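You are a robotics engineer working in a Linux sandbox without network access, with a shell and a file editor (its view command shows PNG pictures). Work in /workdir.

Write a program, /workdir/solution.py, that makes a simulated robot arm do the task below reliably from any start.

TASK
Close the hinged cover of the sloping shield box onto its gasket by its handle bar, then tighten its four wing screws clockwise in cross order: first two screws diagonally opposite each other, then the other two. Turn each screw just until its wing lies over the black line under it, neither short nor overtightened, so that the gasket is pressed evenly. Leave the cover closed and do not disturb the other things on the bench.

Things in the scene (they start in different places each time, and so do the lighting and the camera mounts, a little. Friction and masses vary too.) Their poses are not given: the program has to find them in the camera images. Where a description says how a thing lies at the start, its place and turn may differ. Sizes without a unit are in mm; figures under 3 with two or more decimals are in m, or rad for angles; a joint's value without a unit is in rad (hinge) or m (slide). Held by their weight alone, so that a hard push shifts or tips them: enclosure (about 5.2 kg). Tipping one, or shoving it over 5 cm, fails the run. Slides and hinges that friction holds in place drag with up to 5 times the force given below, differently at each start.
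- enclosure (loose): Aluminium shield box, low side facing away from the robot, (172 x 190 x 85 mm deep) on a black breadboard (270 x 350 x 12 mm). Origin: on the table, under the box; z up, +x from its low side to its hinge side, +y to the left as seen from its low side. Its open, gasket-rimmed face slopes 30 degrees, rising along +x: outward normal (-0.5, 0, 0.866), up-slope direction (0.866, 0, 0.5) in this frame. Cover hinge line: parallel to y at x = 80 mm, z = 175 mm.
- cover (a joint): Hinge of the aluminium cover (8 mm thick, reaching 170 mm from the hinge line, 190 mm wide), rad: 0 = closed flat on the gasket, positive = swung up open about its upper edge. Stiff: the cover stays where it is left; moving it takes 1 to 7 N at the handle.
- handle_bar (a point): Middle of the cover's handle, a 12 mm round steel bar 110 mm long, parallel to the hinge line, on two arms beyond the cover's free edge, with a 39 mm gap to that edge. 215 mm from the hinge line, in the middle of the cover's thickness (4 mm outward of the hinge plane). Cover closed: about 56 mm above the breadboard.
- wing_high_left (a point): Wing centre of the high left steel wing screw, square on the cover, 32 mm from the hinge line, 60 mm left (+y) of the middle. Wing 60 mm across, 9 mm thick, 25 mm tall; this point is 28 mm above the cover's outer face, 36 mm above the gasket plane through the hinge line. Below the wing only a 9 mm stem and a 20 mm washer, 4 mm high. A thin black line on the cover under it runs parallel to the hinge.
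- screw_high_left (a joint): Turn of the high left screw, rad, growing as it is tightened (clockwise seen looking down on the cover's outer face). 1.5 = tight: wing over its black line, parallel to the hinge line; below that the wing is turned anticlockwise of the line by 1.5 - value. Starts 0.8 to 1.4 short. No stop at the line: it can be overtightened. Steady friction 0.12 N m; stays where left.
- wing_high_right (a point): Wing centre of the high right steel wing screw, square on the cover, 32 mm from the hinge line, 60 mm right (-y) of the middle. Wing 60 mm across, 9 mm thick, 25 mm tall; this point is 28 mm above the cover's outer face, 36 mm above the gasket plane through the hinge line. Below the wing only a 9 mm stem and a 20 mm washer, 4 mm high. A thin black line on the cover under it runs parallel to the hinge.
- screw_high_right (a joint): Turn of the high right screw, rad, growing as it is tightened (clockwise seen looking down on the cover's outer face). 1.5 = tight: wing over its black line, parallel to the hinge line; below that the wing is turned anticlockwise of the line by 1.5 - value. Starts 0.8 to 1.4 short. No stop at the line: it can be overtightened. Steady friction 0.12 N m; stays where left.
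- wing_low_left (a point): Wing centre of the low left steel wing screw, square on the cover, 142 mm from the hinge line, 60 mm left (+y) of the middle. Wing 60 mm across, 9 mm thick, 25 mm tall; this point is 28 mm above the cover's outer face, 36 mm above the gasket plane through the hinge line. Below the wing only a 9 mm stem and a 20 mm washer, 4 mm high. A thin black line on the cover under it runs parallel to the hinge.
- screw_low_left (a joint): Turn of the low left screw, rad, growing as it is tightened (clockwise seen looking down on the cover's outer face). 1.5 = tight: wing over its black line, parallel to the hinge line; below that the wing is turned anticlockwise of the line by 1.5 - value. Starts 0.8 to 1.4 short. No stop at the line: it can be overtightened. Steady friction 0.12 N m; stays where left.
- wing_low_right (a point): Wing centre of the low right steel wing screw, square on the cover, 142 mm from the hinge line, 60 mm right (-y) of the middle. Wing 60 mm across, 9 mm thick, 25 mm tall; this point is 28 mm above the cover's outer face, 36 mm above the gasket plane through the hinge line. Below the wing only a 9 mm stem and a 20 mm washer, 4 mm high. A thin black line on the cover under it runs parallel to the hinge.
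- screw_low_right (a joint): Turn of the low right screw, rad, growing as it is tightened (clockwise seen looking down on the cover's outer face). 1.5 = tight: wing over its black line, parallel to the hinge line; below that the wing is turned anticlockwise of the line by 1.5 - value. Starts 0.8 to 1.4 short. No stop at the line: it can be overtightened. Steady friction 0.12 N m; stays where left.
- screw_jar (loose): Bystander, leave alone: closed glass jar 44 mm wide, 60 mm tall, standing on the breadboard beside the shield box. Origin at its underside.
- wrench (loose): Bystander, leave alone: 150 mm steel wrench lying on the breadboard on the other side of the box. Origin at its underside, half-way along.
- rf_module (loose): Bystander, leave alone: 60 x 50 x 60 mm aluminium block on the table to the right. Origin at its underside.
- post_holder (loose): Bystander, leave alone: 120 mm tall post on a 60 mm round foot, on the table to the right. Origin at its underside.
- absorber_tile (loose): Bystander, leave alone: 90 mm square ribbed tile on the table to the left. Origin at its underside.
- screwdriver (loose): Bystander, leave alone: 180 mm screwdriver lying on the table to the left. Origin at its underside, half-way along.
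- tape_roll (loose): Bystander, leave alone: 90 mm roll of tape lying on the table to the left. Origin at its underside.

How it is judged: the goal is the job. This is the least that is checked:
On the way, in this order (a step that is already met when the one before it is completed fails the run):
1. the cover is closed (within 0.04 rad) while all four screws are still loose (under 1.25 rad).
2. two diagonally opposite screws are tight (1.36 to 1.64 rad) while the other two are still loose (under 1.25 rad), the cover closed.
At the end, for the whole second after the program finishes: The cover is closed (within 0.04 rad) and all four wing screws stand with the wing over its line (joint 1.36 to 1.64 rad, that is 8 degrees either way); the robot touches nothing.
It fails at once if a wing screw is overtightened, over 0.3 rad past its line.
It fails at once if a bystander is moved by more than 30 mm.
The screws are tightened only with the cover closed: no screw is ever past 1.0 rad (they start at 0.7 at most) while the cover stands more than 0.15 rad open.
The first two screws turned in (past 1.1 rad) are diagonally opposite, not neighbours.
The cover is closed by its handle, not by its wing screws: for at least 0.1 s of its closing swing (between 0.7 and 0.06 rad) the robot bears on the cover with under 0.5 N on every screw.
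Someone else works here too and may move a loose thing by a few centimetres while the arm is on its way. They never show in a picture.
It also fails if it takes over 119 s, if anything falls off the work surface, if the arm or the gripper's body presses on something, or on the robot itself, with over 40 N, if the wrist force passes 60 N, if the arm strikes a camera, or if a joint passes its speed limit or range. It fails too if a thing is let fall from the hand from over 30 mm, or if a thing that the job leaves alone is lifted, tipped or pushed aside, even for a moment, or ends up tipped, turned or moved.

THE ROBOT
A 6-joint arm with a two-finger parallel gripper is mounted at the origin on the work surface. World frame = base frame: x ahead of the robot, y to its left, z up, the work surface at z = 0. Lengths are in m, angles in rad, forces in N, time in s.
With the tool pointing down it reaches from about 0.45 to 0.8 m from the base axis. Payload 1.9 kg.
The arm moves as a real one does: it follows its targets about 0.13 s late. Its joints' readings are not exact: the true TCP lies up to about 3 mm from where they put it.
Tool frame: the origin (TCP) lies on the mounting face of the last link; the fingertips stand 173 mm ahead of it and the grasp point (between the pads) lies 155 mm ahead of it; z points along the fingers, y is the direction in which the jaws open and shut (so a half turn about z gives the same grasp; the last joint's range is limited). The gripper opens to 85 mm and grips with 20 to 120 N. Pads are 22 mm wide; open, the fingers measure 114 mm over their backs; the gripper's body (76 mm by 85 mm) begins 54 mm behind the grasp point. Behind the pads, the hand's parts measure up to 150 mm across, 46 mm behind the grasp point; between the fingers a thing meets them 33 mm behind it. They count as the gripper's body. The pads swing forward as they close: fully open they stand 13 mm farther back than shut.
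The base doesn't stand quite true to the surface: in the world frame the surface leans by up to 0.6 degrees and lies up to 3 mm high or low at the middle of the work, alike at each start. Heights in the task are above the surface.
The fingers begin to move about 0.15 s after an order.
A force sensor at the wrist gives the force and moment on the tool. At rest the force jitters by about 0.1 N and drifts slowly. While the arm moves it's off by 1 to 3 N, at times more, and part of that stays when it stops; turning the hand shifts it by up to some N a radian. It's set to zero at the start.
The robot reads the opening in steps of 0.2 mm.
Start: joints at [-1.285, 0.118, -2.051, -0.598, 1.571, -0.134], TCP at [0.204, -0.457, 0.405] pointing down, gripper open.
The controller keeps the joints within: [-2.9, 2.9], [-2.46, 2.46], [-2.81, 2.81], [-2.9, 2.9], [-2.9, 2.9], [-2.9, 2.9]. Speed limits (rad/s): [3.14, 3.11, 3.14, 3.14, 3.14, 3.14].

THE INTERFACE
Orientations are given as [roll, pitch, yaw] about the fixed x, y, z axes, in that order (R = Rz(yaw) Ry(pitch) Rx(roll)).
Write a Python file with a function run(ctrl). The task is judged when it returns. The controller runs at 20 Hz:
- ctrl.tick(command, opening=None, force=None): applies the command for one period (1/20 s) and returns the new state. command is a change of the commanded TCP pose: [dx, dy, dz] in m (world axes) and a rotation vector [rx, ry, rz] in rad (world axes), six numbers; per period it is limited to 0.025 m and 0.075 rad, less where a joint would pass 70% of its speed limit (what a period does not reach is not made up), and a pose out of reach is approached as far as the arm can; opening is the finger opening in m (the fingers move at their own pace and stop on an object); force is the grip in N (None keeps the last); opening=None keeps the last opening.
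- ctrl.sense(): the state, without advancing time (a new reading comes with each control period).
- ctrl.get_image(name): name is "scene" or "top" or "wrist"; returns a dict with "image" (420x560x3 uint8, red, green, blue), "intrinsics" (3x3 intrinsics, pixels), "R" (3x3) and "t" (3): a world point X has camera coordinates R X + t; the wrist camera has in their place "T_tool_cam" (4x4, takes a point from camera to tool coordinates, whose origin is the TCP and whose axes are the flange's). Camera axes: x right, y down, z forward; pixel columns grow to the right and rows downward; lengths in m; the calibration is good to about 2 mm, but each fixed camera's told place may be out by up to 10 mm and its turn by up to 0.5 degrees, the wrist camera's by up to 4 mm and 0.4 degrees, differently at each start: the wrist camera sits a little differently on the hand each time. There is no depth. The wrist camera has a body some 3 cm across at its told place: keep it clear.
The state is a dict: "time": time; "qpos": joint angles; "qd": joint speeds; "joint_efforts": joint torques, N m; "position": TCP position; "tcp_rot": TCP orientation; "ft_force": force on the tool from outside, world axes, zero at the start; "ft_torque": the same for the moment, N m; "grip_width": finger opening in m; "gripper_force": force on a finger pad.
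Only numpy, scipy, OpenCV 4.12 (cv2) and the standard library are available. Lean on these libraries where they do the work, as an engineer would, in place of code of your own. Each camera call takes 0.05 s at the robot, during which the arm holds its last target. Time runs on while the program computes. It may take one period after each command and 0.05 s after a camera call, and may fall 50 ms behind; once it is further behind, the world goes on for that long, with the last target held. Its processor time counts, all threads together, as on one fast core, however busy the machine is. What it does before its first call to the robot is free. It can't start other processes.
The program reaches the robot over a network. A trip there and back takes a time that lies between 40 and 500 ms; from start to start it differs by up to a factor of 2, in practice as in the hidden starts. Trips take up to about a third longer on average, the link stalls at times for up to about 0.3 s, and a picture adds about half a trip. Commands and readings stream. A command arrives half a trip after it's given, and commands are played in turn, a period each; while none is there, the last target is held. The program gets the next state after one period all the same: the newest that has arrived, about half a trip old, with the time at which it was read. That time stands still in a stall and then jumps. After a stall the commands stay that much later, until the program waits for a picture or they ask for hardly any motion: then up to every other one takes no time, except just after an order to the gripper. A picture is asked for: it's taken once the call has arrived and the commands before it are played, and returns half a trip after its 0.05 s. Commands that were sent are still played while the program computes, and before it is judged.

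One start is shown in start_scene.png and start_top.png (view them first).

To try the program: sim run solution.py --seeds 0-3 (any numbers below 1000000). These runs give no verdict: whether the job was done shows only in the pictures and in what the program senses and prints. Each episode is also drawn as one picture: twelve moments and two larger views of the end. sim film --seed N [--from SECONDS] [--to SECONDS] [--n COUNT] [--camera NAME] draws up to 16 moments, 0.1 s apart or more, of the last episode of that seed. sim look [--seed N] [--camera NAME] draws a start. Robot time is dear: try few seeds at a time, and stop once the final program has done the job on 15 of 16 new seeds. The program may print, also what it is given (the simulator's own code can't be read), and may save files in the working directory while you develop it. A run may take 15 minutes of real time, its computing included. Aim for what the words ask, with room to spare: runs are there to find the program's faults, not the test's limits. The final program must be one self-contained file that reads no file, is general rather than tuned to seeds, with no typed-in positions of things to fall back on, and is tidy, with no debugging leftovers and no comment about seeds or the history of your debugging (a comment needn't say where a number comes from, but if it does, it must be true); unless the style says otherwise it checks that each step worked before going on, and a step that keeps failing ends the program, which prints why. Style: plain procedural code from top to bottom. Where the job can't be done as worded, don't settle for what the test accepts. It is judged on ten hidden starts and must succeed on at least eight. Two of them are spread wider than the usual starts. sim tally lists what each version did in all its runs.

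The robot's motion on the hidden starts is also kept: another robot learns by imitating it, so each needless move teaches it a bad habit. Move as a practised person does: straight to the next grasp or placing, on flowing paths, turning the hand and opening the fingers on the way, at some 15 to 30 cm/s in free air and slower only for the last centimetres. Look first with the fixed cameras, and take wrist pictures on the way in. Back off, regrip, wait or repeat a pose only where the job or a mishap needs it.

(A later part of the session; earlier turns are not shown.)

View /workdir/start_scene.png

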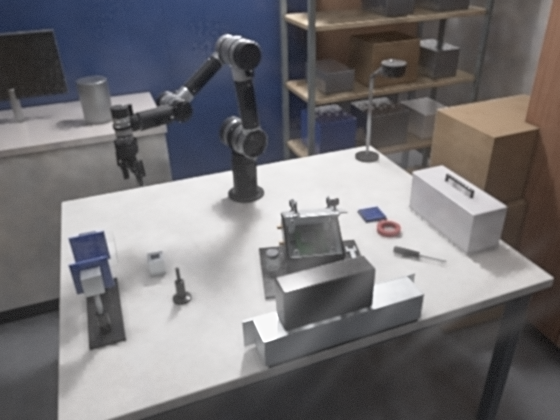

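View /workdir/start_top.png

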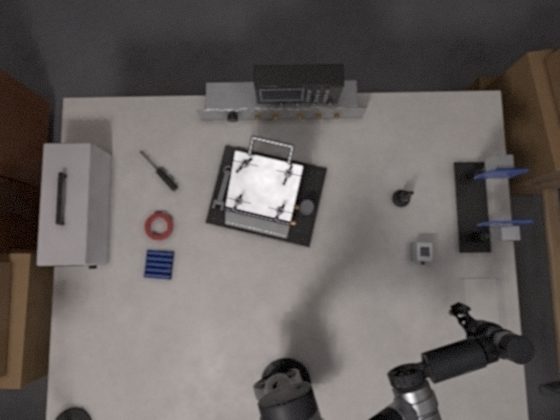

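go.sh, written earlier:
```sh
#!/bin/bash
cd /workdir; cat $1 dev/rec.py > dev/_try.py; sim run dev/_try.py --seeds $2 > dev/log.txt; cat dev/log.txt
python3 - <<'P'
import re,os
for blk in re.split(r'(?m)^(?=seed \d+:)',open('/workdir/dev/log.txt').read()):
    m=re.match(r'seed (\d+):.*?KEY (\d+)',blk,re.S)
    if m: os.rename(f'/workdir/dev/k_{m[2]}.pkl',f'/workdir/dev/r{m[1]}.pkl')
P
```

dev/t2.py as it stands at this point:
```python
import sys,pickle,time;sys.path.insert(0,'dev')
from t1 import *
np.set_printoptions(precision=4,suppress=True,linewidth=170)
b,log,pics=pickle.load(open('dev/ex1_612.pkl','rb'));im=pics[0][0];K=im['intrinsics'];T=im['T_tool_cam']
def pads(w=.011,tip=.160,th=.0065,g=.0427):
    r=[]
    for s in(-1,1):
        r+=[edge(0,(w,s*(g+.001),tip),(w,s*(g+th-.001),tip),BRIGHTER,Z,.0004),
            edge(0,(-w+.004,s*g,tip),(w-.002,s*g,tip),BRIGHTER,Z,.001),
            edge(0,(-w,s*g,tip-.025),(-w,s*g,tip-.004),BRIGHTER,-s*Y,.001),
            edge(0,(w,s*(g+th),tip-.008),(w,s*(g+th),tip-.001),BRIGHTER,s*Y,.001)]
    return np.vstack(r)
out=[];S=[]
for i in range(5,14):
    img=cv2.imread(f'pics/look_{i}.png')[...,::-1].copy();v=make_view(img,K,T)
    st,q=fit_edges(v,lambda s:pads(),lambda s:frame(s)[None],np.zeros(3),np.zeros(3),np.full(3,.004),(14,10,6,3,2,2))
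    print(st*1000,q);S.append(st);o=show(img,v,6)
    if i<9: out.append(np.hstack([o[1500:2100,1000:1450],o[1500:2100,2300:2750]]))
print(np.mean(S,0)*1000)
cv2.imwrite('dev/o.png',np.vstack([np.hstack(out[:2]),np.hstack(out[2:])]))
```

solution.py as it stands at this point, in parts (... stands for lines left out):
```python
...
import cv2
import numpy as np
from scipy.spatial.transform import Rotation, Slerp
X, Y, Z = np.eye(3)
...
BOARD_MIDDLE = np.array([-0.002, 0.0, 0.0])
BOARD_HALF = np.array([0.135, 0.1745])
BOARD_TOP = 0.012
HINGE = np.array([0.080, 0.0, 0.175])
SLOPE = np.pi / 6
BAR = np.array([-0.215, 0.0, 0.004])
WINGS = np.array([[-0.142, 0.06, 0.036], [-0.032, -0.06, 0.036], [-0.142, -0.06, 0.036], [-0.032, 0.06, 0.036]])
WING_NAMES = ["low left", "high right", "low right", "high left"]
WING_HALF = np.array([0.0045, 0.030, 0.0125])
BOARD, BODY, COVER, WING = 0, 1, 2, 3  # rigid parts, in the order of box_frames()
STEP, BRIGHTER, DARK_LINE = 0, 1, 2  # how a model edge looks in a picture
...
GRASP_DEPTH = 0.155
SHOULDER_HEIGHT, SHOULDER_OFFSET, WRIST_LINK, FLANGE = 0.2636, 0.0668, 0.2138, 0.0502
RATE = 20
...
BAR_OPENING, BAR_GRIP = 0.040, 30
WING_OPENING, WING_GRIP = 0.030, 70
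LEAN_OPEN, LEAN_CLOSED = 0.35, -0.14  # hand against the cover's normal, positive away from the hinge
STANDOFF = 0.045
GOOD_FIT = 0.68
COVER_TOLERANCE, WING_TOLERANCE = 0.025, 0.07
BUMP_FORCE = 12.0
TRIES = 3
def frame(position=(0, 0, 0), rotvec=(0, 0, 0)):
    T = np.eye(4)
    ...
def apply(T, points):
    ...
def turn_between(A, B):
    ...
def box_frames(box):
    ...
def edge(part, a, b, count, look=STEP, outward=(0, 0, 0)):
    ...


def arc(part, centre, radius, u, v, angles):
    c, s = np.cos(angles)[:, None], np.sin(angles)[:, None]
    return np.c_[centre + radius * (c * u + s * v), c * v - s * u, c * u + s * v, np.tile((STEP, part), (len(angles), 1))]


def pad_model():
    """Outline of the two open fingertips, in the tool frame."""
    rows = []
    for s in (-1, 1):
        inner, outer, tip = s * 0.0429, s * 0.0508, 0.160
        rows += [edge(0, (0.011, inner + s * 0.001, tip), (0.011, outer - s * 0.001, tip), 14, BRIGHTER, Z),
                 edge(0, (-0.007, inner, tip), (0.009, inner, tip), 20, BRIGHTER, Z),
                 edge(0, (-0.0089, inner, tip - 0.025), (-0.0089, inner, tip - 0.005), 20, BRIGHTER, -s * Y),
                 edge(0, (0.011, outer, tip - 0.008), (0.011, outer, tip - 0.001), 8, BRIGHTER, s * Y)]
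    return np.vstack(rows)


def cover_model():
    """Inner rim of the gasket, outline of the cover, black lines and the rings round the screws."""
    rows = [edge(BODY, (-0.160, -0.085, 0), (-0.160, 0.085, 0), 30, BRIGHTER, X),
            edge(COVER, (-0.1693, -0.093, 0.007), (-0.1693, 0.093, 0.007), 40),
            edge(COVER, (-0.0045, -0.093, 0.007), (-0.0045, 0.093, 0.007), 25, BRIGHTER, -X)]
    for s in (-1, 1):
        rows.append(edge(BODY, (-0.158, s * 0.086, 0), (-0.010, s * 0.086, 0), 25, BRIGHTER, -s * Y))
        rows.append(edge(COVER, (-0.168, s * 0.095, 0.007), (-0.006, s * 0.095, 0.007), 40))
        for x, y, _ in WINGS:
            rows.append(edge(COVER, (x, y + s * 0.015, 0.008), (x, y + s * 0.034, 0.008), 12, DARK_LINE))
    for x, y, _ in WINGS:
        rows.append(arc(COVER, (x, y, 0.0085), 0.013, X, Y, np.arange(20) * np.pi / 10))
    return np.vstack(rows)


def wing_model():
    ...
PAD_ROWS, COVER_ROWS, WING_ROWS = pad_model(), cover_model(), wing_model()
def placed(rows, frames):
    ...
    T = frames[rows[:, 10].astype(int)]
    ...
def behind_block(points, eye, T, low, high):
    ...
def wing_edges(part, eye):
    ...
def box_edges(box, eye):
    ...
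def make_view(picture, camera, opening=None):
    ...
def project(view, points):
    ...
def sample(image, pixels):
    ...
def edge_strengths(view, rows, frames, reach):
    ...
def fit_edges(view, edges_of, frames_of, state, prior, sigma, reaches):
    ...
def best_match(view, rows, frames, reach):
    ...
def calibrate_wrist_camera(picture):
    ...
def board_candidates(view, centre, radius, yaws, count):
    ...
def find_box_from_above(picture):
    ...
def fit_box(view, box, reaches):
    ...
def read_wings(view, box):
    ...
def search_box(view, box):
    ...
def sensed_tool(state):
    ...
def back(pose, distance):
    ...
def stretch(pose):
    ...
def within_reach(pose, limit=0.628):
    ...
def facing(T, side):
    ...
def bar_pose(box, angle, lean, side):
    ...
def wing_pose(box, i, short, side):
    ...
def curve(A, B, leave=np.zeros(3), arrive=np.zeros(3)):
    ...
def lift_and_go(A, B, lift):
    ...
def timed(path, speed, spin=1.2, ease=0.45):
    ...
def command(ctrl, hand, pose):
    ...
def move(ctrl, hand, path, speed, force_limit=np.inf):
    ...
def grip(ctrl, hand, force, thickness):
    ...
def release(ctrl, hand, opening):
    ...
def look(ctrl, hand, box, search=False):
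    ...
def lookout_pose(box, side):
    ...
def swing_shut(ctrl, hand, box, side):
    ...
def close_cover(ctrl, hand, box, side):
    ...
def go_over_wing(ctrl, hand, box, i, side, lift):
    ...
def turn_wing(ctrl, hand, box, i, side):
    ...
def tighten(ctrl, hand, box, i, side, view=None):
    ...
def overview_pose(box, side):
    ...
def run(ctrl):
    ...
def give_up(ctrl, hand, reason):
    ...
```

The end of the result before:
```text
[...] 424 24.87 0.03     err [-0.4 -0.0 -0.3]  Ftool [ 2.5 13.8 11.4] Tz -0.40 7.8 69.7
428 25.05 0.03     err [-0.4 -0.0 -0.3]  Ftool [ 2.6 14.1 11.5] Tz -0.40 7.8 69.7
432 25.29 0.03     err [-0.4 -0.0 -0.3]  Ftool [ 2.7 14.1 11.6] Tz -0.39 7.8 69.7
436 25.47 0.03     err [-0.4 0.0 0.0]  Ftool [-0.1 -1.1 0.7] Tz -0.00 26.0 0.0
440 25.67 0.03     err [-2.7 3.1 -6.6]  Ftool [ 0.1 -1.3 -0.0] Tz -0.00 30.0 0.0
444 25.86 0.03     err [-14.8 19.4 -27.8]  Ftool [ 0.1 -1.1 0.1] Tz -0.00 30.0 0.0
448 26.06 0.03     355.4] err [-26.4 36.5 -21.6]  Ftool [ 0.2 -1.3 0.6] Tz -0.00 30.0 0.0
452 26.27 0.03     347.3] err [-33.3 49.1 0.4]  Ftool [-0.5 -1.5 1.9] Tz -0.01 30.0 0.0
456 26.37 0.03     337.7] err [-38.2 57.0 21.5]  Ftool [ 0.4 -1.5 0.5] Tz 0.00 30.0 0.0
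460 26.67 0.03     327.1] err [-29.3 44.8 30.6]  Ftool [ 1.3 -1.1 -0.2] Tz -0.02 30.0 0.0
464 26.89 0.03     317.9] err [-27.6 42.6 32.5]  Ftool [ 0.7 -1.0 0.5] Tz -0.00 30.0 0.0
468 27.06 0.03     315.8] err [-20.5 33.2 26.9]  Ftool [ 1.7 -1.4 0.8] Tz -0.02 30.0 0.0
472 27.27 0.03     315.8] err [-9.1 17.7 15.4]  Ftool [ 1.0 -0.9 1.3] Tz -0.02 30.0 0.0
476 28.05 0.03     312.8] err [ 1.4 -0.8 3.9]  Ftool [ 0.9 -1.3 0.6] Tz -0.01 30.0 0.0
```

```bash
cd /workdir; mkdir -p dev/keep; cp dev/r[012].pkl dev/keep/; cp solution.py dev/p3.py; cat >> dev/p3.py <<'E'

def run(ctrl):
    box = find_box_from_above(ctrl.get_image("top"))
    camera = calibrate_wrist_camera(ctrl.get_image("wrist"))
    hand = {"pose": back(sensed_tool(ctrl.sense()), -GRASP_DEPTH), "opening": BAR_OPENING, "grip": BAR_GRIP, "camera": camera}
    np.set_printoptions(suppress=True, linewidth=170)
    side = 1 if np.arctan2(box[1], box[0]) - (box[5] - np.pi) < 0.7 else -1
    goal = lookout_pose(box, side)
    span = goal[:3, 3] - hand["pose"][:3, 3]
    move(ctrl, hand, curve(hand["pose"], goal, span / 4 + 0.06 * Z, -span / 4 + 0.04 * Z), 0.3)
    box,_=look(ctrl,hand,box,True)
    C=box_frames(box)[COVER]
    base=facing(C@frame((-.1,0,.13),-Y*.2),side)
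    move(ctrl,hand,curve(hand['pose'],base,arrive=.03*C[:3,2]),.2)
    for rv in ((0,0,0),(0,0,-1.),(0,0,1.),(.4,0,0),(-.3,0,0)):
        move(ctrl,hand,curve(hand['pose'],base@frame(rotvec=rv)),.2)
        for _ in range(8): command(ctrl,hand,hand['pose'])
        look(ctrl,hand,box)
E
dev/go.sh dev/p3.py 3-5 | grep -v drawn
cat > dev/he.py <<'E'
import sys,pickle,time;sys.path.insert(0,'.')
from solution import *
np.set_printoptions(precision=2,suppress=True,linewidth=190)
from scipy.optimize import least_squares
for s in map(int,sys.argv[1:]):
    log,pics=pickle.load(open(f'dev/r{s}.pkl','rb'));cam=calibrate_wrist_camera(pics[1][1]);box=find_box_from_above(pics[0][1]);O=[]
    print(s,'fingertip corr',(cam-pics[1][1]['T_tool_cam'])[:3,3]*1000)
    for k,(n,im,st,i) in enumerate(pics[2:]):
        T=sensed_tool(st);v=make_view(im,T@cam,st['grip_width'])
        b,q,seen=read_wings(v,search_box(v,box) if k==0 else fit_box(v,box,(12,8,5,3))[0]);box=b
        P=apply(box_frames(b)[COVER],np.r_[WINGS,[BAR]]);print(q.round(2),(P.mean(0))*1000)
        O.append((T,apply(np.linalg.inv(T),P)))
    for name,sel,sg in(('all',O,.02),('trans',O,1e-5),('q6',O[1:4],1e-5)):
      def f(x):
        W=np.array([apply(T@frame(x[:3]+Z*.16,x[3:])@frame(-Z*.16),p) for T,p in sel]);return np.r_[(W-W.mean(0)).ravel()*1000,x[3:]/sg,x[:3]/.02]
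      r=least_squares(f,np.zeros(6),x_scale=1e-3);print(name,r.x*1000,np.std(r.fun).round(2),np.std(f(np.zeros(6))).round(2))
E
python3 dev/he.py 3 4 5
```

```text
seed 3: ran (19.22 s, 0.48 s of it while the program computed)
  peaks (forces smoothed over 0.04 s; joint_speed as a share of its limit): {'wrist_N': 1.15, 'joint_speed': 0.69}
  printed:
      look 4.33 [ 0.5602  0.0015  0.0042  0.0018 -0.0109  2.9953  0.9321  1.3068  1.1009  1.1     1.1411] 0.91 [1 1 0 1] [-0.5 -0.8  1.2]
      look 7.11 [ 0.5588  0.0002  0.0037  0.0026 -0.0067  2.9948  0.9465  1.3051  1.1135  0.9824  1.1365] 0.82 [1 0 0 1] [-0.  -0.2  0.5]
      look 9.56 [ 0.5589  0.0019  0.0045  0.0051 -0.0022  2.9962  0.9428  1.3049  1.1009  0.959   1.1338] 0.88 [1 0 1 1] [ 0.1 -0.2  0.5]
      look 12.84 [ 0.5572  0.0004  0.0036 -0.0011 -0.0088  2.9938  0.9427  1.3128  1.1156  0.9458  1.1355] 0.82 [1 1 0 1] [-0.4 -0.  -0.3]
      look 15.52 [ 0.5592  0.0012  0.003   0.0046 -0.0096  2.9997  0.9468  1.3025  1.0496  0.8985  1.1392] 0.86 [1 0 0 1] [-0.  -0.3  0.5]
      look 17.72 [ 0.5585 -0.0006  0.0048  0.0007 -0.0073  2.9939  0.9389  1.3009  1.1045  0.9917  1.1423] 0.85 [1 1 0 1] [ 0.6 -0.4 -1.7]
    KEY 12643200
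seed 4: ran (17.83 s, 0.38 s of it while the program computed)
  peaks (forces smoothed over 0.04 s; joint_speed as a share of its limit): {'wrist_N': 1.17, 'joint_speed': 0.39}
  printed:
      look 3.61 [ 0.5505 -0.0644  0.005  -0.0078  0.0017  1.8913  1.1669  1.3219  0.9349  0.8843  1.1861] 0.88 [1 1 1 1] [-0.3 -0.5  1.2]
      look 6.45 [ 0.5492 -0.0645  0.0031 -0.0067  0.0005  1.8912  1.1698  1.2764  0.9238  0.8758  1.2279] 0.89 [0 1 1 0] [0.2 0.4 0.6]
      look 8.82 [ 0.5479 -0.0656  0.0031 -0.0149 -0.0006  1.8897  1.173   1.3219  0.9278  0.8626  1.1767] 0.85 [0 1 1 1] [ 0.2 -0.1  0.6]
      look 11.92 [ 0.5491 -0.0642  0.0047 -0.0003  0.0001  1.891   1.1691  1.2985  0.9266  0.8809  1.2061] 0.88 [1 1 1 1] [-0.  -0.2  0.3]
      look 14.26 [ 0.5481 -0.0645  0.0044 -0.0078  0.004   1.89    1.1668  1.3219  0.9242  0.8744  1.1548] 0.88 [0 1 1 1] [ 0.2 -0.   0.6]
      look 16.33 [ 0.5497 -0.065   0.0032 -0.0115 -0.002   1.891   1.1628  1.2985  0.9284  0.8738  1.2402] 0.82 [1 1 1 1] [ 0.2 -0.   0.5]
    KEY 18636995
seed 5: ran (18.08 s, 0.38 s of it while the program computed)
  peaks (forces smoothed over 0.04 s; joint_speed as a share of its limit): {'wrist_N': 2.02, 'joint_speed': 0.57}
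  printed:
      look 4.37 [ 0.6116  0.1312  0.0034 -0.0023 -0.0075  2.6506  0.997   1.0975  0.9216  1.1     1.2083] 0.85 [1 1 0 1] [-0.9 -0.5  1.6]
      look 7.08 [ 0.6098  0.1299  0.0017  0.0004 -0.0032  2.6519  1.0108  1.1007  0.9306  1.1259  1.2083] 0.83 [1 0 0 1] [-0.2  0.2  0.5]
      look 9.28 [ 0.6109  0.1305  0.0034  0.0023 -0.0016  2.6517  1.0041  1.0989  0.9216  1.0882  1.2095] 0.88 [1 0 1 1] [ 0.1 -0.3  0.6]
      look 12.51 [ 0.6094  0.1309  0.0035 -0.0019 -0.0009  2.6508  0.9956  1.0798  0.9118  1.1     1.1949] 0.76 [1 1 0 1] [0. 0. 0.]
      look 14.66 [ 0.6106  0.1314  0.0017  0.0032 -0.0076  2.655   1.001   1.0975  0.9195  1.0408  1.2061] 0.88 [1 0 1 1] [-0.  -0.1  0.1]
      look 16.61 [ 0.609   0.1288  0.0031 -0.0023 -0.0021  2.6495  1.0023  1.0971  0.9082  1.1115  1.2094] 0.84 [1 1 0 1] [-0.1 -0.  -0.1]
    KEY 10070278
3 run
3 fingertip corr [ 0.11 -0.06  1.81]
0.91 [568.97  -0.62 251.25]
0.82 [567.51  -1.96 251.95]
0.88 [569.09  -0.96 252.34]
0.82 [565.9   -0.99 251.6 ]
0.83 [567.22  -1.53 252.05]
0.85 [567.62  -2.42 252.36]
all [ -2.08  -0.34   0.86  -8.2    1.13 -11.45] 0.22 0.76
trans [-1.83  0.36  0.77 -0.    0.   -0.  ] 0.51 0.76
q6 [-1.94  0.3   0.05 -0.   -0.   -0.  ] 0.18 0.79
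4 fingertip corr [-0.28 -0.05 -2.92]
0.88 [548.56 -55.08 271.13]
0.89 [546.87 -55.26 269.46]
0.85 [545.13 -53.8  269.62]
0.88 [546.67 -56.62 271.04]
0.88 [546.74 -55.18 270.52]
0.82 [546.87 -55.02 269.04]
all [ -2.64   0.21   1.49  -3.85   6.35 -12.27] 0.36 0.88
trans [-2.2   0.53  1.59 -0.    0.   -0.  ] 0.54 0.88
q6 [-2.05  0.32  0.11 -0.    0.    0.  ] 0.38 0.9
5 fingertip corr [-2.25 -0.82 -1.54]
0.85 [615.68 128.64 256.09]
0.83 [613.94 127.12 255.57]
0.88 [615.97 127.04 256.66]
0.76 [615.19 128.18 256.07]
0.88 [614.36 127.61 254.75]
0.85 [613.98 126.37 256.26]
all [ -1.65  -0.46   1.37  -1.4   -1.14 -17.09] 0.34 0.74
trans [-0.99 -0.94  1.39 -0.    0.   -0.  ] 0.61 0.74
q6 [-0.98 -0.55 -3.6  -0.   -0.   -0.  ] 0.47 0.64
```

```bash
cd /workdir; python3 - <<'E'
s=open('solution.py').read()
a=s.index('def pad_model');b=s.index('def cover_model')
s=s[:a]+'''def pad_model():
    """Outline of the two open fingertips as the wrist camera sees them, in the tool frame."""
    rows = []
    near, far, tip = 0.0091, -0.0108, 0.1612
    for s in (-1, 1):
        inner, outer = s * 0.0429, s * 0.0508
        rows += [edge(0, (near, inner + s * 0.001, tip), (near, outer - s * 0.001, tip), 14, BRIGHTER, Z),
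                 edge(0, (far + 0.002, inner, tip), (near - 0.002, inner, tip), 20, BRIGHTER, Z),
                 edge(0, (far, inner, tip - 0.025), (far, inner, tip - 0.005), 20, BRIGHTER, -s * Y),
                 edge(0, (near, outer, tip - 0.008), (near, outer, tip - 0.001), 8, BRIGHTER, s * Y)]
    return np.vstack(rows)


'''+s[b:]
open('solution.py','w').write(s)
E
cat > dev/t7.py <<'E'
import sys,pickle,time;sys.path.insert(0,'.')
from solution import *
np.set_printoptions(precision=2,suppress=True,linewidth=190)
P=pickle.load(open('dev/r0.pkl','rb'))[1][1][1]
for i in range(5,14):
    im=dict(P);im['image']=cv2.imread(f'pics/look_{i}.png')[...,::-1].copy();v=make_view(im,im['T_tool_cam'])
    f=lambda s:(frame(s[:3]+Z*.16,s[3:])@frame(-Z*.16))[None]
    for sg in(.004,.02):
        st,q=fit_edges(v,lambda _:PAD_ROWS,f,np.zeros(6),np.zeros(6),np.r_[[.004]*3,[sg]*3],(14,10,6,3,2,2));print(i-5,-st*1000,end='   ')
    print()
E
python3 dev/t7.py;python3 dev/he.py 3 4 5 | grep -E "all|trans|q6|fing"
```

```text
0 [ 0.63 -1.19  2.71 -1.79  0.15  2.32]   0 [ 0.64 -1.16  2.72 -4.28  2.13  3.65]   
1 [ 0.11  2.77  2.02 -0.97  0.08  1.35]   1 [ 0.13  2.78  2.03 -1.69  1.37  2.46]   
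2 [ 1.59 -0.45  1.13  1.02  0.01 -1.28]   2 [ 1.59 -0.46  1.11  2.68  0.83 -1.85]   
3 [-1.77 -0.04  2.99 -0.86  0.11  1.13]   3 [-1.75 -0.03  2.99 -1.9   1.68  1.96]   
4 [-2.13 -0.01 -1.76 -1.18  0.1   1.82]   4 [-2.1   0.02 -1.77 -1.69  1.51  3.78]   
5 [-4.14 -0.85 -0.39  0.69  0.05 -0.93]   5 [-4.14 -0.85 -0.41  1.89  1.47 -1.42]   
6 [-1.45 -1.2   4.2  -0.81  0.14  1.26]   6 [-1.42 -1.17  4.18 -0.52  2.3   3.13]   
7 [-1.46  1.14  2.45 -0.96  0.14  1.55]   7 [-1.43  1.17  2.43 -0.48  2.15  3.83]   
8 [-0.47  1.49  2.37  1.3   0.03 -1.68]   8 [-0.45  1.48  2.35  3.07  1.55 -2.73]   
3 fingertip corr [-1.78 -0.06  2.98]
all [ -0.17  -0.57   0.22  -8.93   0.94 -11.56] 0.25 0.54
trans [ 0.07  0.23  0.1  -0.    0.   -0.  ] 0.54 0.54
q6 [-0.06  0.31  0.05 -0.   -0.   -0.  ] 0.17 0.21
4 fingertip corr [-2.15 -0.05 -1.76]
all [ -0.77   0.18   0.33  -3.84   6.38 -12.31] 0.35 0.57
trans [-0.32  0.53  0.43 -0.    0.   -0.  ] 0.54 0.57
q6 [-0.17  0.32  0.11 -0.    0.    0.  ] 0.38 0.4
5 fingertip corr [-4.14 -0.83 -0.37]
all [  0.24  -0.49   0.2   -1.45  -1.25 -17.17] 0.33 0.71
trans [ 0.9  -0.93  0.21 -0.    0.   -0.  ] 0.61 0.71
q6 [ 0.9  -0.56 -4.25 -0.   -0.   -0.  ] 0.46 0.62
```

```bash
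cd /workdir; cp dev/r[345].pkl dev/keep/; cat > dev/f.py <<'E'
import sys,pickle,numpy as np
from scipy.spatial.transform import Rotation as Ro
np.set_printoptions(precision=0,suppress=True,linewidth=200,floatmode='fixed')
for s in map(int,sys.argv[1:]):
    log,pics=pickle.load(open(f'dev/r{s}.pkl','rb'));S=[r for c,o,r in log]
    F=np.array([Ro.from_euler('xyz',r['tcp_rot']).inv().apply(r['ft_force']) for r in S]);g=np.array([r['gripper_force']>20 for r in S]);Q=np.array([r['qpos'] for r in S])
    e=np.flatnonzero(np.diff(np.r_[0,g,0])).reshape(-1,2)
    print('seed',s,'q3max %.2f q5 %.2f..%.2f q6 %.2f..%.2f q4 %.2f..%.2f'%(Q[:,2].max(),Q[:,4].min(),Q[:,4].max(),Q[:,5].min(),Q[:,5].max(),Q[:,3].min(),Q[:,3].max()),'free-air max %.1f'%max(np.linalg.norm(F[i]-F[max(i-20,0)]) for i in range(len(F)) if not g[max(i-26,0):i+4].any()))
    for k,(a,b) in enumerate(e):
        ix=np.linspace(a+3,b-2,7 if k==0 else 3).astype(int);print('   ',*(F[ix]-F[a-6]),'Tz %.2f'%max(abs(Ro.from_euler('xyz',r['tcp_rot']).inv().apply(r['ft_torque'])[2]) for r in S[a:b]))
E
python3 dev/f.py 0 1 2; dev/go.sh solution.py 6-8 | grep -v drawn;python3 dev/f.py 6 7 8
```

```text
seed 0 q3max -1.28 q5 1.25..2.01 q6 -1.98..-0.10 q4 -0.73..0.24 free-air max 6.2
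    [-0.  0. -2.] [ 3.  6. -6.] [ 4.  9. -7.] [ 3. 11. -4.] [-1.  4. -5.] [-1.  7. -5.] [-12.  -6. -23.] Tz 0.07
    [-1. -4. -4.] [ 0.  8. -2.] [ 2. 11.  0.] Tz 0.71
    [-0. -6. -5.] [-3. -3. -1.] [-3.  5. -1.] Tz 0.66
    [ 2. -7. -9.] [-1.  1. -4.] [ 2.  9. -2.] Tz 0.52
    [-2.  0. -2.] [ 2. 10. -4.] [ 5. 10. -2.] Tz 0.28
seed 1 q3max -0.41 q5 1.52..1.64 q6 -0.13..1.65 q4 -0.60..0.60 free-air max 4.2
    [ 0.  2. -2.] [ 0.  2. -3.] [ 4.  2. -4.] [ 6.  9. -4.] [ 6. 18. -5.] [ 6. 17. -6.] [  7.  33. -23.] Tz 0.07
    [-2.  5. -1.] [ 0. 21. -3.] [10. 23. -3.] Tz 0.41
    [-1. -8. -1.] [-12.  16.  -1.] [ 1. 30. -5.] Tz 0.54
    [-1.  6. -0.] [ 1. 19. -3.] [ 7. 21. -3.] Tz 0.59
    [ 1.  6. -3.] [-1. 19. -2.] [ 6. 23. -4.] Tz 0.32
seed 2 q3max -0.84 q5 1.38..1.90 q6 -2.52..-0.10 q4 -0.72..0.37 free-air max 3.8
    [ 0. -0.  0.] [ 1.  1. -3.] [-1. -2. -3.] [-5. -9. -3.] [ -7. -14.  -4.] [ -7. -14.  -6.] [ -9. -19. -16.] Tz 0.06
    [-1. -4. -1.] [0. 7. 3.] [-2. 10.  5.] Tz 0.48
    [-2. -6. -4.] [-2. 14.  8.] [ 2. 16. 11.] Tz 0.43
    [-3. -1. -0.] [-3.  4. -0.] [3. 7. 0.] Tz 0.46
    [-0. -1. -2.] [-2.  7. -3.] [ 2.  7. -2.] Tz 0.42
seed 6: ran (37.98 s, 0.53 s of it while the program computed)
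  peaks (forces smoothed over 0.04 s; joint_speed as a share of its limit): {'wrist_N': 36.69, 'joint_speed': 0.61}
  printed:
      top [0.595 0.045 3.002]
      look 4.19 [ 0.5999  0.0524  0.0027  0.0026 -0.0095  2.992   1.3336  1.2085  1.0056  1.1     1.0364] 0.89 [1 1 0 1] [-1.  -0.   1.9]
      look 5.63 [ 0.5986  0.053   0.0028  0.0055 -0.0084  2.9966  1.3371  1.2073  0.9987  1.1     1.0231] 0.91 [1 1 0 0] [ 0.1 -0.4  1.3]
      seat 4.8 -1.7
      look 14.01 [0.5947 0.0523 0.0009 0.0013 0.0075 2.9994 0.0076 1.2087 0.9987 0.9961 0.9568] 0.84 [1 0 1 0] [ 0.2 -1.2 -1.1]
      look 19.68 [ 0.5982  0.048   0.002  -0.0015 -0.0033  2.996  -0.0072  1.2013  0.9879  0.0039  1.0189] 0.9 [1 0 1 1] [ 0.3  1.5 -0.2]
      look 25.47 [ 0.596   0.0505  0.0011 -0.0005  0.0062  2.9975  0.0071  1.2059  0.9879  0.0323  0.    ] 0.91 [1 0 1 0] [ 0.2 -0.1  1.4]
      look 31.32 [ 0.5954  0.0496  0.0012 -0.0018  0.0016  2.9918  0.0043  0.      0.9943  0.0142  0.0168] 0.86 [0 1 1 1] [ 0.1 -0.2  0.2]
      look 36.4 [ 0.5986  0.0493  0.0015 -0.0053 -0.0143  2.9915 -0.0105  0.0183  0.0025  0.0098  0.0177] 0.87 [1 1 1 1] [-0.8  1.9  1.1]
    Done: cover at -0.010 rad, wings [0.018 0.002 0.01  0.018] rad short of their lines.
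    KEY 11291484
seed 7: ran (42.06 s, 0.47 s of it while the program computed)
  peaks (forces smoothed over 0.04 s; joint_speed as a share of its limit): {'wrist_N': 37.4, 'joint_speed': 0.41}
  printed:
      top [0.556 0.167 2.653]
      look 4.84 [ 0.5598  0.1732  0.0024 -0.0064 -0.0037  2.6238  1.0203  0.9467  1.3977  0.9208  0.8763] 0.87 [1 1 1 1] [-0.4 -0.5  1.4]
      look 6.62 [ 0.5595  0.1731  0.0031 -0.0079 -0.0032  2.6251  1.0274  0.9445  1.4042  0.9429  0.9095] 0.9 [0 1 1 1] [0.3 0.1 1. ]
      seat 8.2 6.9
      look 15.92 [ 0.5595  0.1703  0.0025 -0.0115 -0.0054  2.6244 -0.0125  0.9057  1.4294  0.9039  0.8748] 0.83 [1 0 1 1] [0.2 0.4 0.5]
      look 22.37 [ 0.557   0.1733  0.0022 -0.0025  0.0015  2.6226  0.0046  0.      1.398   0.9039  0.8741] 0.82 [0 1 0 1] [ 0.  -0.3  0.4]
      look 28.82 [ 0.5586  0.1701  0.0016 -0.0108 -0.0052  2.6205 -0.0115  0.      0.0123  0.9181  0.8726] 0.82 [0 1 1 1] [-0.3  1.   1.3]
      look 34.95 [ 0.5583  0.1707  0.001  -0.0039  0.0031  2.6225  0.0073  0.      0.0077  0.0149  0.8823] 0.79 [0 1 1 1] [0.1 0.6 0.2]
      look 40.53 [ 0.5608  0.1699  0.0029 -0.0102 -0.0113  2.6204 -0.0139  0.0149  0.0117  0.0147  0.0257] 0.82 [1 1 1 1] [-0.2  0.9  0.7]
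    Done: cover at -0.014 rad, wings [0.015 0.012 0.015 0.026] rad short of their lines.
    KEY 09992116
seed 8: ran (42.21 s, 0.44 s of it while the program computed)
  peaks (forces smoothed over 0.04 s; joint_speed as a share of its limit): {'wrist_N': 32.3, 'joint_speed': 0.42}
  printed:
      top [0.593 0.219 2.688]
      look 5.14 [ 0.5932  0.2293  0.0029 -0.0039 -0.0083  2.6785  1.2839  1.1872  1.1466  1.3413  1.1769] 0.85 [1 1 1 1] [-0.3 -0.7  1.5]
      look 6.72 [ 0.5914  0.2293  0.0018 -0.0001 -0.0064  2.6795  1.2864  1.2098  1.1317  1.3418  1.2026] 0.91 [0 1 1 1] [0.2 0.4 1.2]
      seat 4.8 -0.4
      look 15.57 [ 0.5905  0.2256  0.0015 -0.0072 -0.0045  2.6869 -0.009   1.1704  1.1511  1.3341  1.1681] 0.86 [1 0 1 1] [0.2 0.9 0.4]
      look 22.02 [ 0.5888  0.2271  0.002  -0.0023 -0.0012  2.682  -0.0207  0.      1.1395  1.3341  1.1996] 0.79 [0 1 0 1] [ 0.2 -0.4  1.1]
      look 28.46 [ 0.5882  0.2257  0.0003 -0.0029  0.0044  2.6775  0.0018  0.0267  0.0185  1.3269  1.1525] 0.85 [1 1 1 1] [-0.3  1.2  1.4]
      look 34.95 [ 0.5904  0.224   0.0009 -0.0053  0.0031  2.6726  0.0039  0.0267  0.0192  0.0511  1.1718] 0.82 [0 1 0 1] [-0.1  0.8  0.2]
      look 40.66 [ 0.5921  0.2226  0.0019 -0.012  -0.009   2.6715 -0.0148  0.0246  0.0165  0.009   0.0102] 0.82 [1 1 1 1] [-0.4  1.7  0.2]
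    Done: cover at -0.015 rad, wings [0.025 0.016 0.009 0.01 ] rad short of their lines.
    KEY 25834434
3 run
seed 6 q3max -0.50 q5 1.51..1.67 q6 -0.13..1.74 q4 -1.08..0.59 free-air max 4.3
    [-1. -3.  2.] [ 1.  2. -3.] [ 2.  6. -3.] [ 4. 13. -2.] [ 6. 17. -5.] [ 6. 13. -4.] [  5.  30. -22.] Tz 0.07
    [-4.  7. -2.] [ 2. -2. -1.] [ -0. -15.   7.] Tz 0.30
    [-2. -7. -2.] [-6.  9. -0.] [ 2. 18. -3.] Tz 0.55
    [ 5. -1.  0.] [2. 6. 1.] [ 8. 12. -1.] Tz 0.33
    [ 2.  6. -3.] [ 6.  6. -3.] [10.  4. -3.] Tz 0.22
seed 7 q3max -0.82 q5 1.44..1.90 q6 -2.38..-0.10 q4 -0.60..0.38 free-air max 4.1
    [ 0. -2. -1.] [ 3.  1. -3.] [ 4. -1. -3.] [ 2. -6. -4.] [ 0. -7. -4.] [  2. -11.  -5.] [ -5. -27. -24.] Tz 0.06
    [-3. -0.  1.] [-4. -6. -1.] [ -8. -10.  -2.] Tz 0.53
    [-1. -5. -4.] [-3.  3. -0.] [ 0. 11.  1.] Tz 0.36
    [-1.  2. -1.] [ -6. -15.  -5.] [-11. -13.  -6.] Tz 0.36
    [-3.  3. -2.] [ -6. -14.  -7.] [-12. -13.  -9.] Tz 0.60
seed 8 q3max -0.49 q5 1.29..1.92 q6 -2.36..-0.09 q4 -0.79..0.50 free-air max 5.7
    [-0. -1. -2.] [ 2.  3. -5.] [ 1.  0. -4.] [-6. -8. -3.] [ -7. -11.  -6.] [ -6. -12.  -5.] [ -9. -21. -20.] Tz 0.07
    [-2. -5. -3.] [-3. -9. -4.] [-4. -6. -3.] Tz 0.53
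    [-2. -7. -4.] [-5. -7. -4.] [-6. -2. -3.] Tz 0.68
    [-0. -2. -1.] [ -3. -13.  -2.] [ -7. -15.  -3.] Tz 0.34
    [-3.  2. -1.] [ -2. -11.  -6.] [-11. -19.  -9.] Tz 0.62
```

```bash
cd /workdir; cat > dev/kc.py <<'E'
import sys,pickle,time;sys.path.insert(0,'.')
from solution import *
np.set_printoptions(precision=2,suppress=True,linewidth=190)
from scipy.optimize import least_squares
def FK(q):
    T=frame((0,0,.26358),Z*q[0])@frame((0,.0668,0),Y*q[1])@frame((0,0,.3571),-Y*q[2])@frame((0,0,.2901),Y*q[3])@frame((0,0,.2138),Z*q[4])@frame((0,-.0502,0),-Y*q[5])
    return T@np.array([[0,-1,0,0],[0,0,-1,0],[1,0,0,0],[0,0,0,1.]])
def obs(f,split):
    log,pics=pickle.load(open(f,'rb'));cam=calibrate_wrist_camera(pics[1][1]);box=find_box_from_above(pics[0][1]);O=[]
    for k,(n,im,st,i) in enumerate(pics[2:]):
        if n!='wrist':continue
        T=sensed_tool(st);v=make_view(im,T@cam,st['grip_width'])
        if split and k==2: box[6]=0
        b,q,seen=read_wings(v,search_box(v,box) if k==0 else fit_box(v,box,(12,8,5,3))[0]);box=b
        b,q=fit_edges(v,lambda b:box_edges(b,v['eye']),box_frames,b,np.r_[b[:6],0 if split and k>1 else b[6],b[7:]],np.r_[[.05]*6,1e-4 if split and k>1 else .1,[.1]*4],(3,2,2))
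        O.append((st['qpos'],np.linalg.inv(T)@box_frames(b)[BODY],st['joint_efforts']))
        assert abs(FK(st['qpos'])-T).max()<3e-4
    return O
try: G,H=pickle.load(open('dev/kc.pkl','rb'))
except: 
    G=[obs(f'dev/keep/r{s}.pkl',0) for s in(3,4,5)];H=[obs(f,1) for f in ['dev/keep/r0.pkl','dev/keep/r1.pkl','dev/keep/r2.pkl','dev/r6.pkl','dev/r7.pkl','dev/r8.pkl']];pickle.dump((G,H),open('dev/kc.pkl','wb'))
pts=np.array([[-.17,.09,0],[-.17,-.09,0],[0,.09,0],[0,-.09,0]])
def W(x,O): return np.array([apply(FK(q+x[:6])@frame(x[6:9]+Z*.16,x[9:12])@frame(-Z*.16)@B,pts) for q,B,_ in O])*1000
def res(x,O): w=W(x,O);return (w-w.mean(0)).ravel()
def resH(x,O):
    w=W(x,O);return np.r_[(w[:2]-w[:2].mean(0)).ravel(),(w[...,2]-w[...,2].mean(0)).ravel()]
sig=np.r_[[.004]*6,[.0005]*3,[.006]*3]
for name,g,h in[(i,[G[i]],[]) for i in range(3)]+[('G',G,[]),('H',[],H),('all',G,H)]:
    f=lambda x:np.concatenate([res(x,O) for O in g]+[resH(x,O) for O in h]+[x/sig*.7])
    r=least_squares(f,np.zeros(12),x_scale=1e-3);print(name,r.x*1000,[(np.std(res(r.x*0,O)).round(2).item(),np.std(res(r.x,O)).round(2).item()) for O in G],np.mean([np.std(resH(r.x*0,O)) for O in H]).round(2),np.mean([np.std(resH(r.x,O)) for O in H]).round(2))
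for O in H: print((W(r.x,O).mean(1)-W(r.x,O).mean(1)[0]).round(1).tolist())
E
python3 dev/kc.py
```

```text
0 [ 0.   -0.03  3.58 -0.84 -3.13 -3.28  0.03 -0.08 -0.2  -5.18 -1.88 -7.39] [(0.71, 0.34), (0.64, 0.69), (0.77, 0.52)] 0.91 1.08
1 [ 0.   -1.41  1.45  3.02 -3.1  -2.71 -0.17  0.37 -0.23 -1.12  4.81 -6.09] [(0.71, 0.6), (0.64, 0.28), (0.77, 0.56)] 0.91 0.83
2 [  0.     0.46   0.74   0.88  -3.65  -4.51  -0.03   0.09  -0.18  -1.14  -0.9  -10.14] [(0.71, 0.46), (0.64, 0.57), (0.77, 0.37)] 0.91 0.93
G [ 0.    0.02  0.74  0.95 -3.04 -3.51 -0.14  0.17 -0.43 -2.03  1.49 -7.89] [(0.71, 0.45), (0.64, 0.41), (0.77, 0.44)] 0.91 0.89
H [-0.    3.11  0.27  7.61 -1.66 -2.72 -0.82 -0.54  0.53 -1.29  5.56 -6.11] [(0.71, 0.73), (0.64, 0.62), (0.77, 0.64)] 0.91 0.69
all [ 0.    0.34 -2.36  4.57 -2.25 -3.3  -0.79 -0.24 -0.6  -2.47  4.64 -7.43] [(0.71, 0.55), (0.64, 0.44), (0.77, 0.53)] 0.91 0.71
[[0.0, 0.0, 0.0], [0.1, -0.6, 0.1], [-1.1, -1.7, 0.3], [-1.1, -1.2, -0.8], [-0.7, -2.9, 0.5], [-2.4, -1.5, -1.0], [-2.0, -0.1, -1.4]]
[[0.0, 0.0, 0.0], [-0.2, 0.2, 0.7], [-1.0, 1.0, 0.3], [-1.1, -0.4, -0.7], [-0.3, 2.4, -0.3], [0.8, 1.5, -0.9], [2.3, -0.4, -1.5]]
[[0.0, 0.0, 0.0], [0.2, -0.0, 0.3], [-1.3, -0.2, 0.2], [-2.7, 1.3, 0.1], [-7.1, -0.5, -1.0], [-7.5, -0.3, -1.2], [-7.3, -0.4, -2.5]]
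[[0.0, 0.0, 0.0], [-0.5, 0.4, -0.0], [-0.2, 1.3, -0.0], [-0.4, -0.5, -0.5], [-0.5, 0.5, 0.6], [-0.5, 0.3, -0.4], [-0.2, -0.3, -1.7]]
[[0.0, 0.0, 0.0], [-0.2, 0.2, 0.8], [-0.5, -0.7, 0.5], [-0.1, 0.9, 0.1], [0.1, -1.9, -0.9], [0.3, -0.8, -0.0], [-0.5, -0.1, -0.8]]
[[0.0, 0.0, 0.0], [-1.5, -0.7, -1.6], [-2.2, -1.7, -1.1], [-1.5, -0.8, -0.7], [-1.5, -3.0, -2.0], [-0.8, -2.8, -1.4], [-1.7, -3.0, -1.7]]
```

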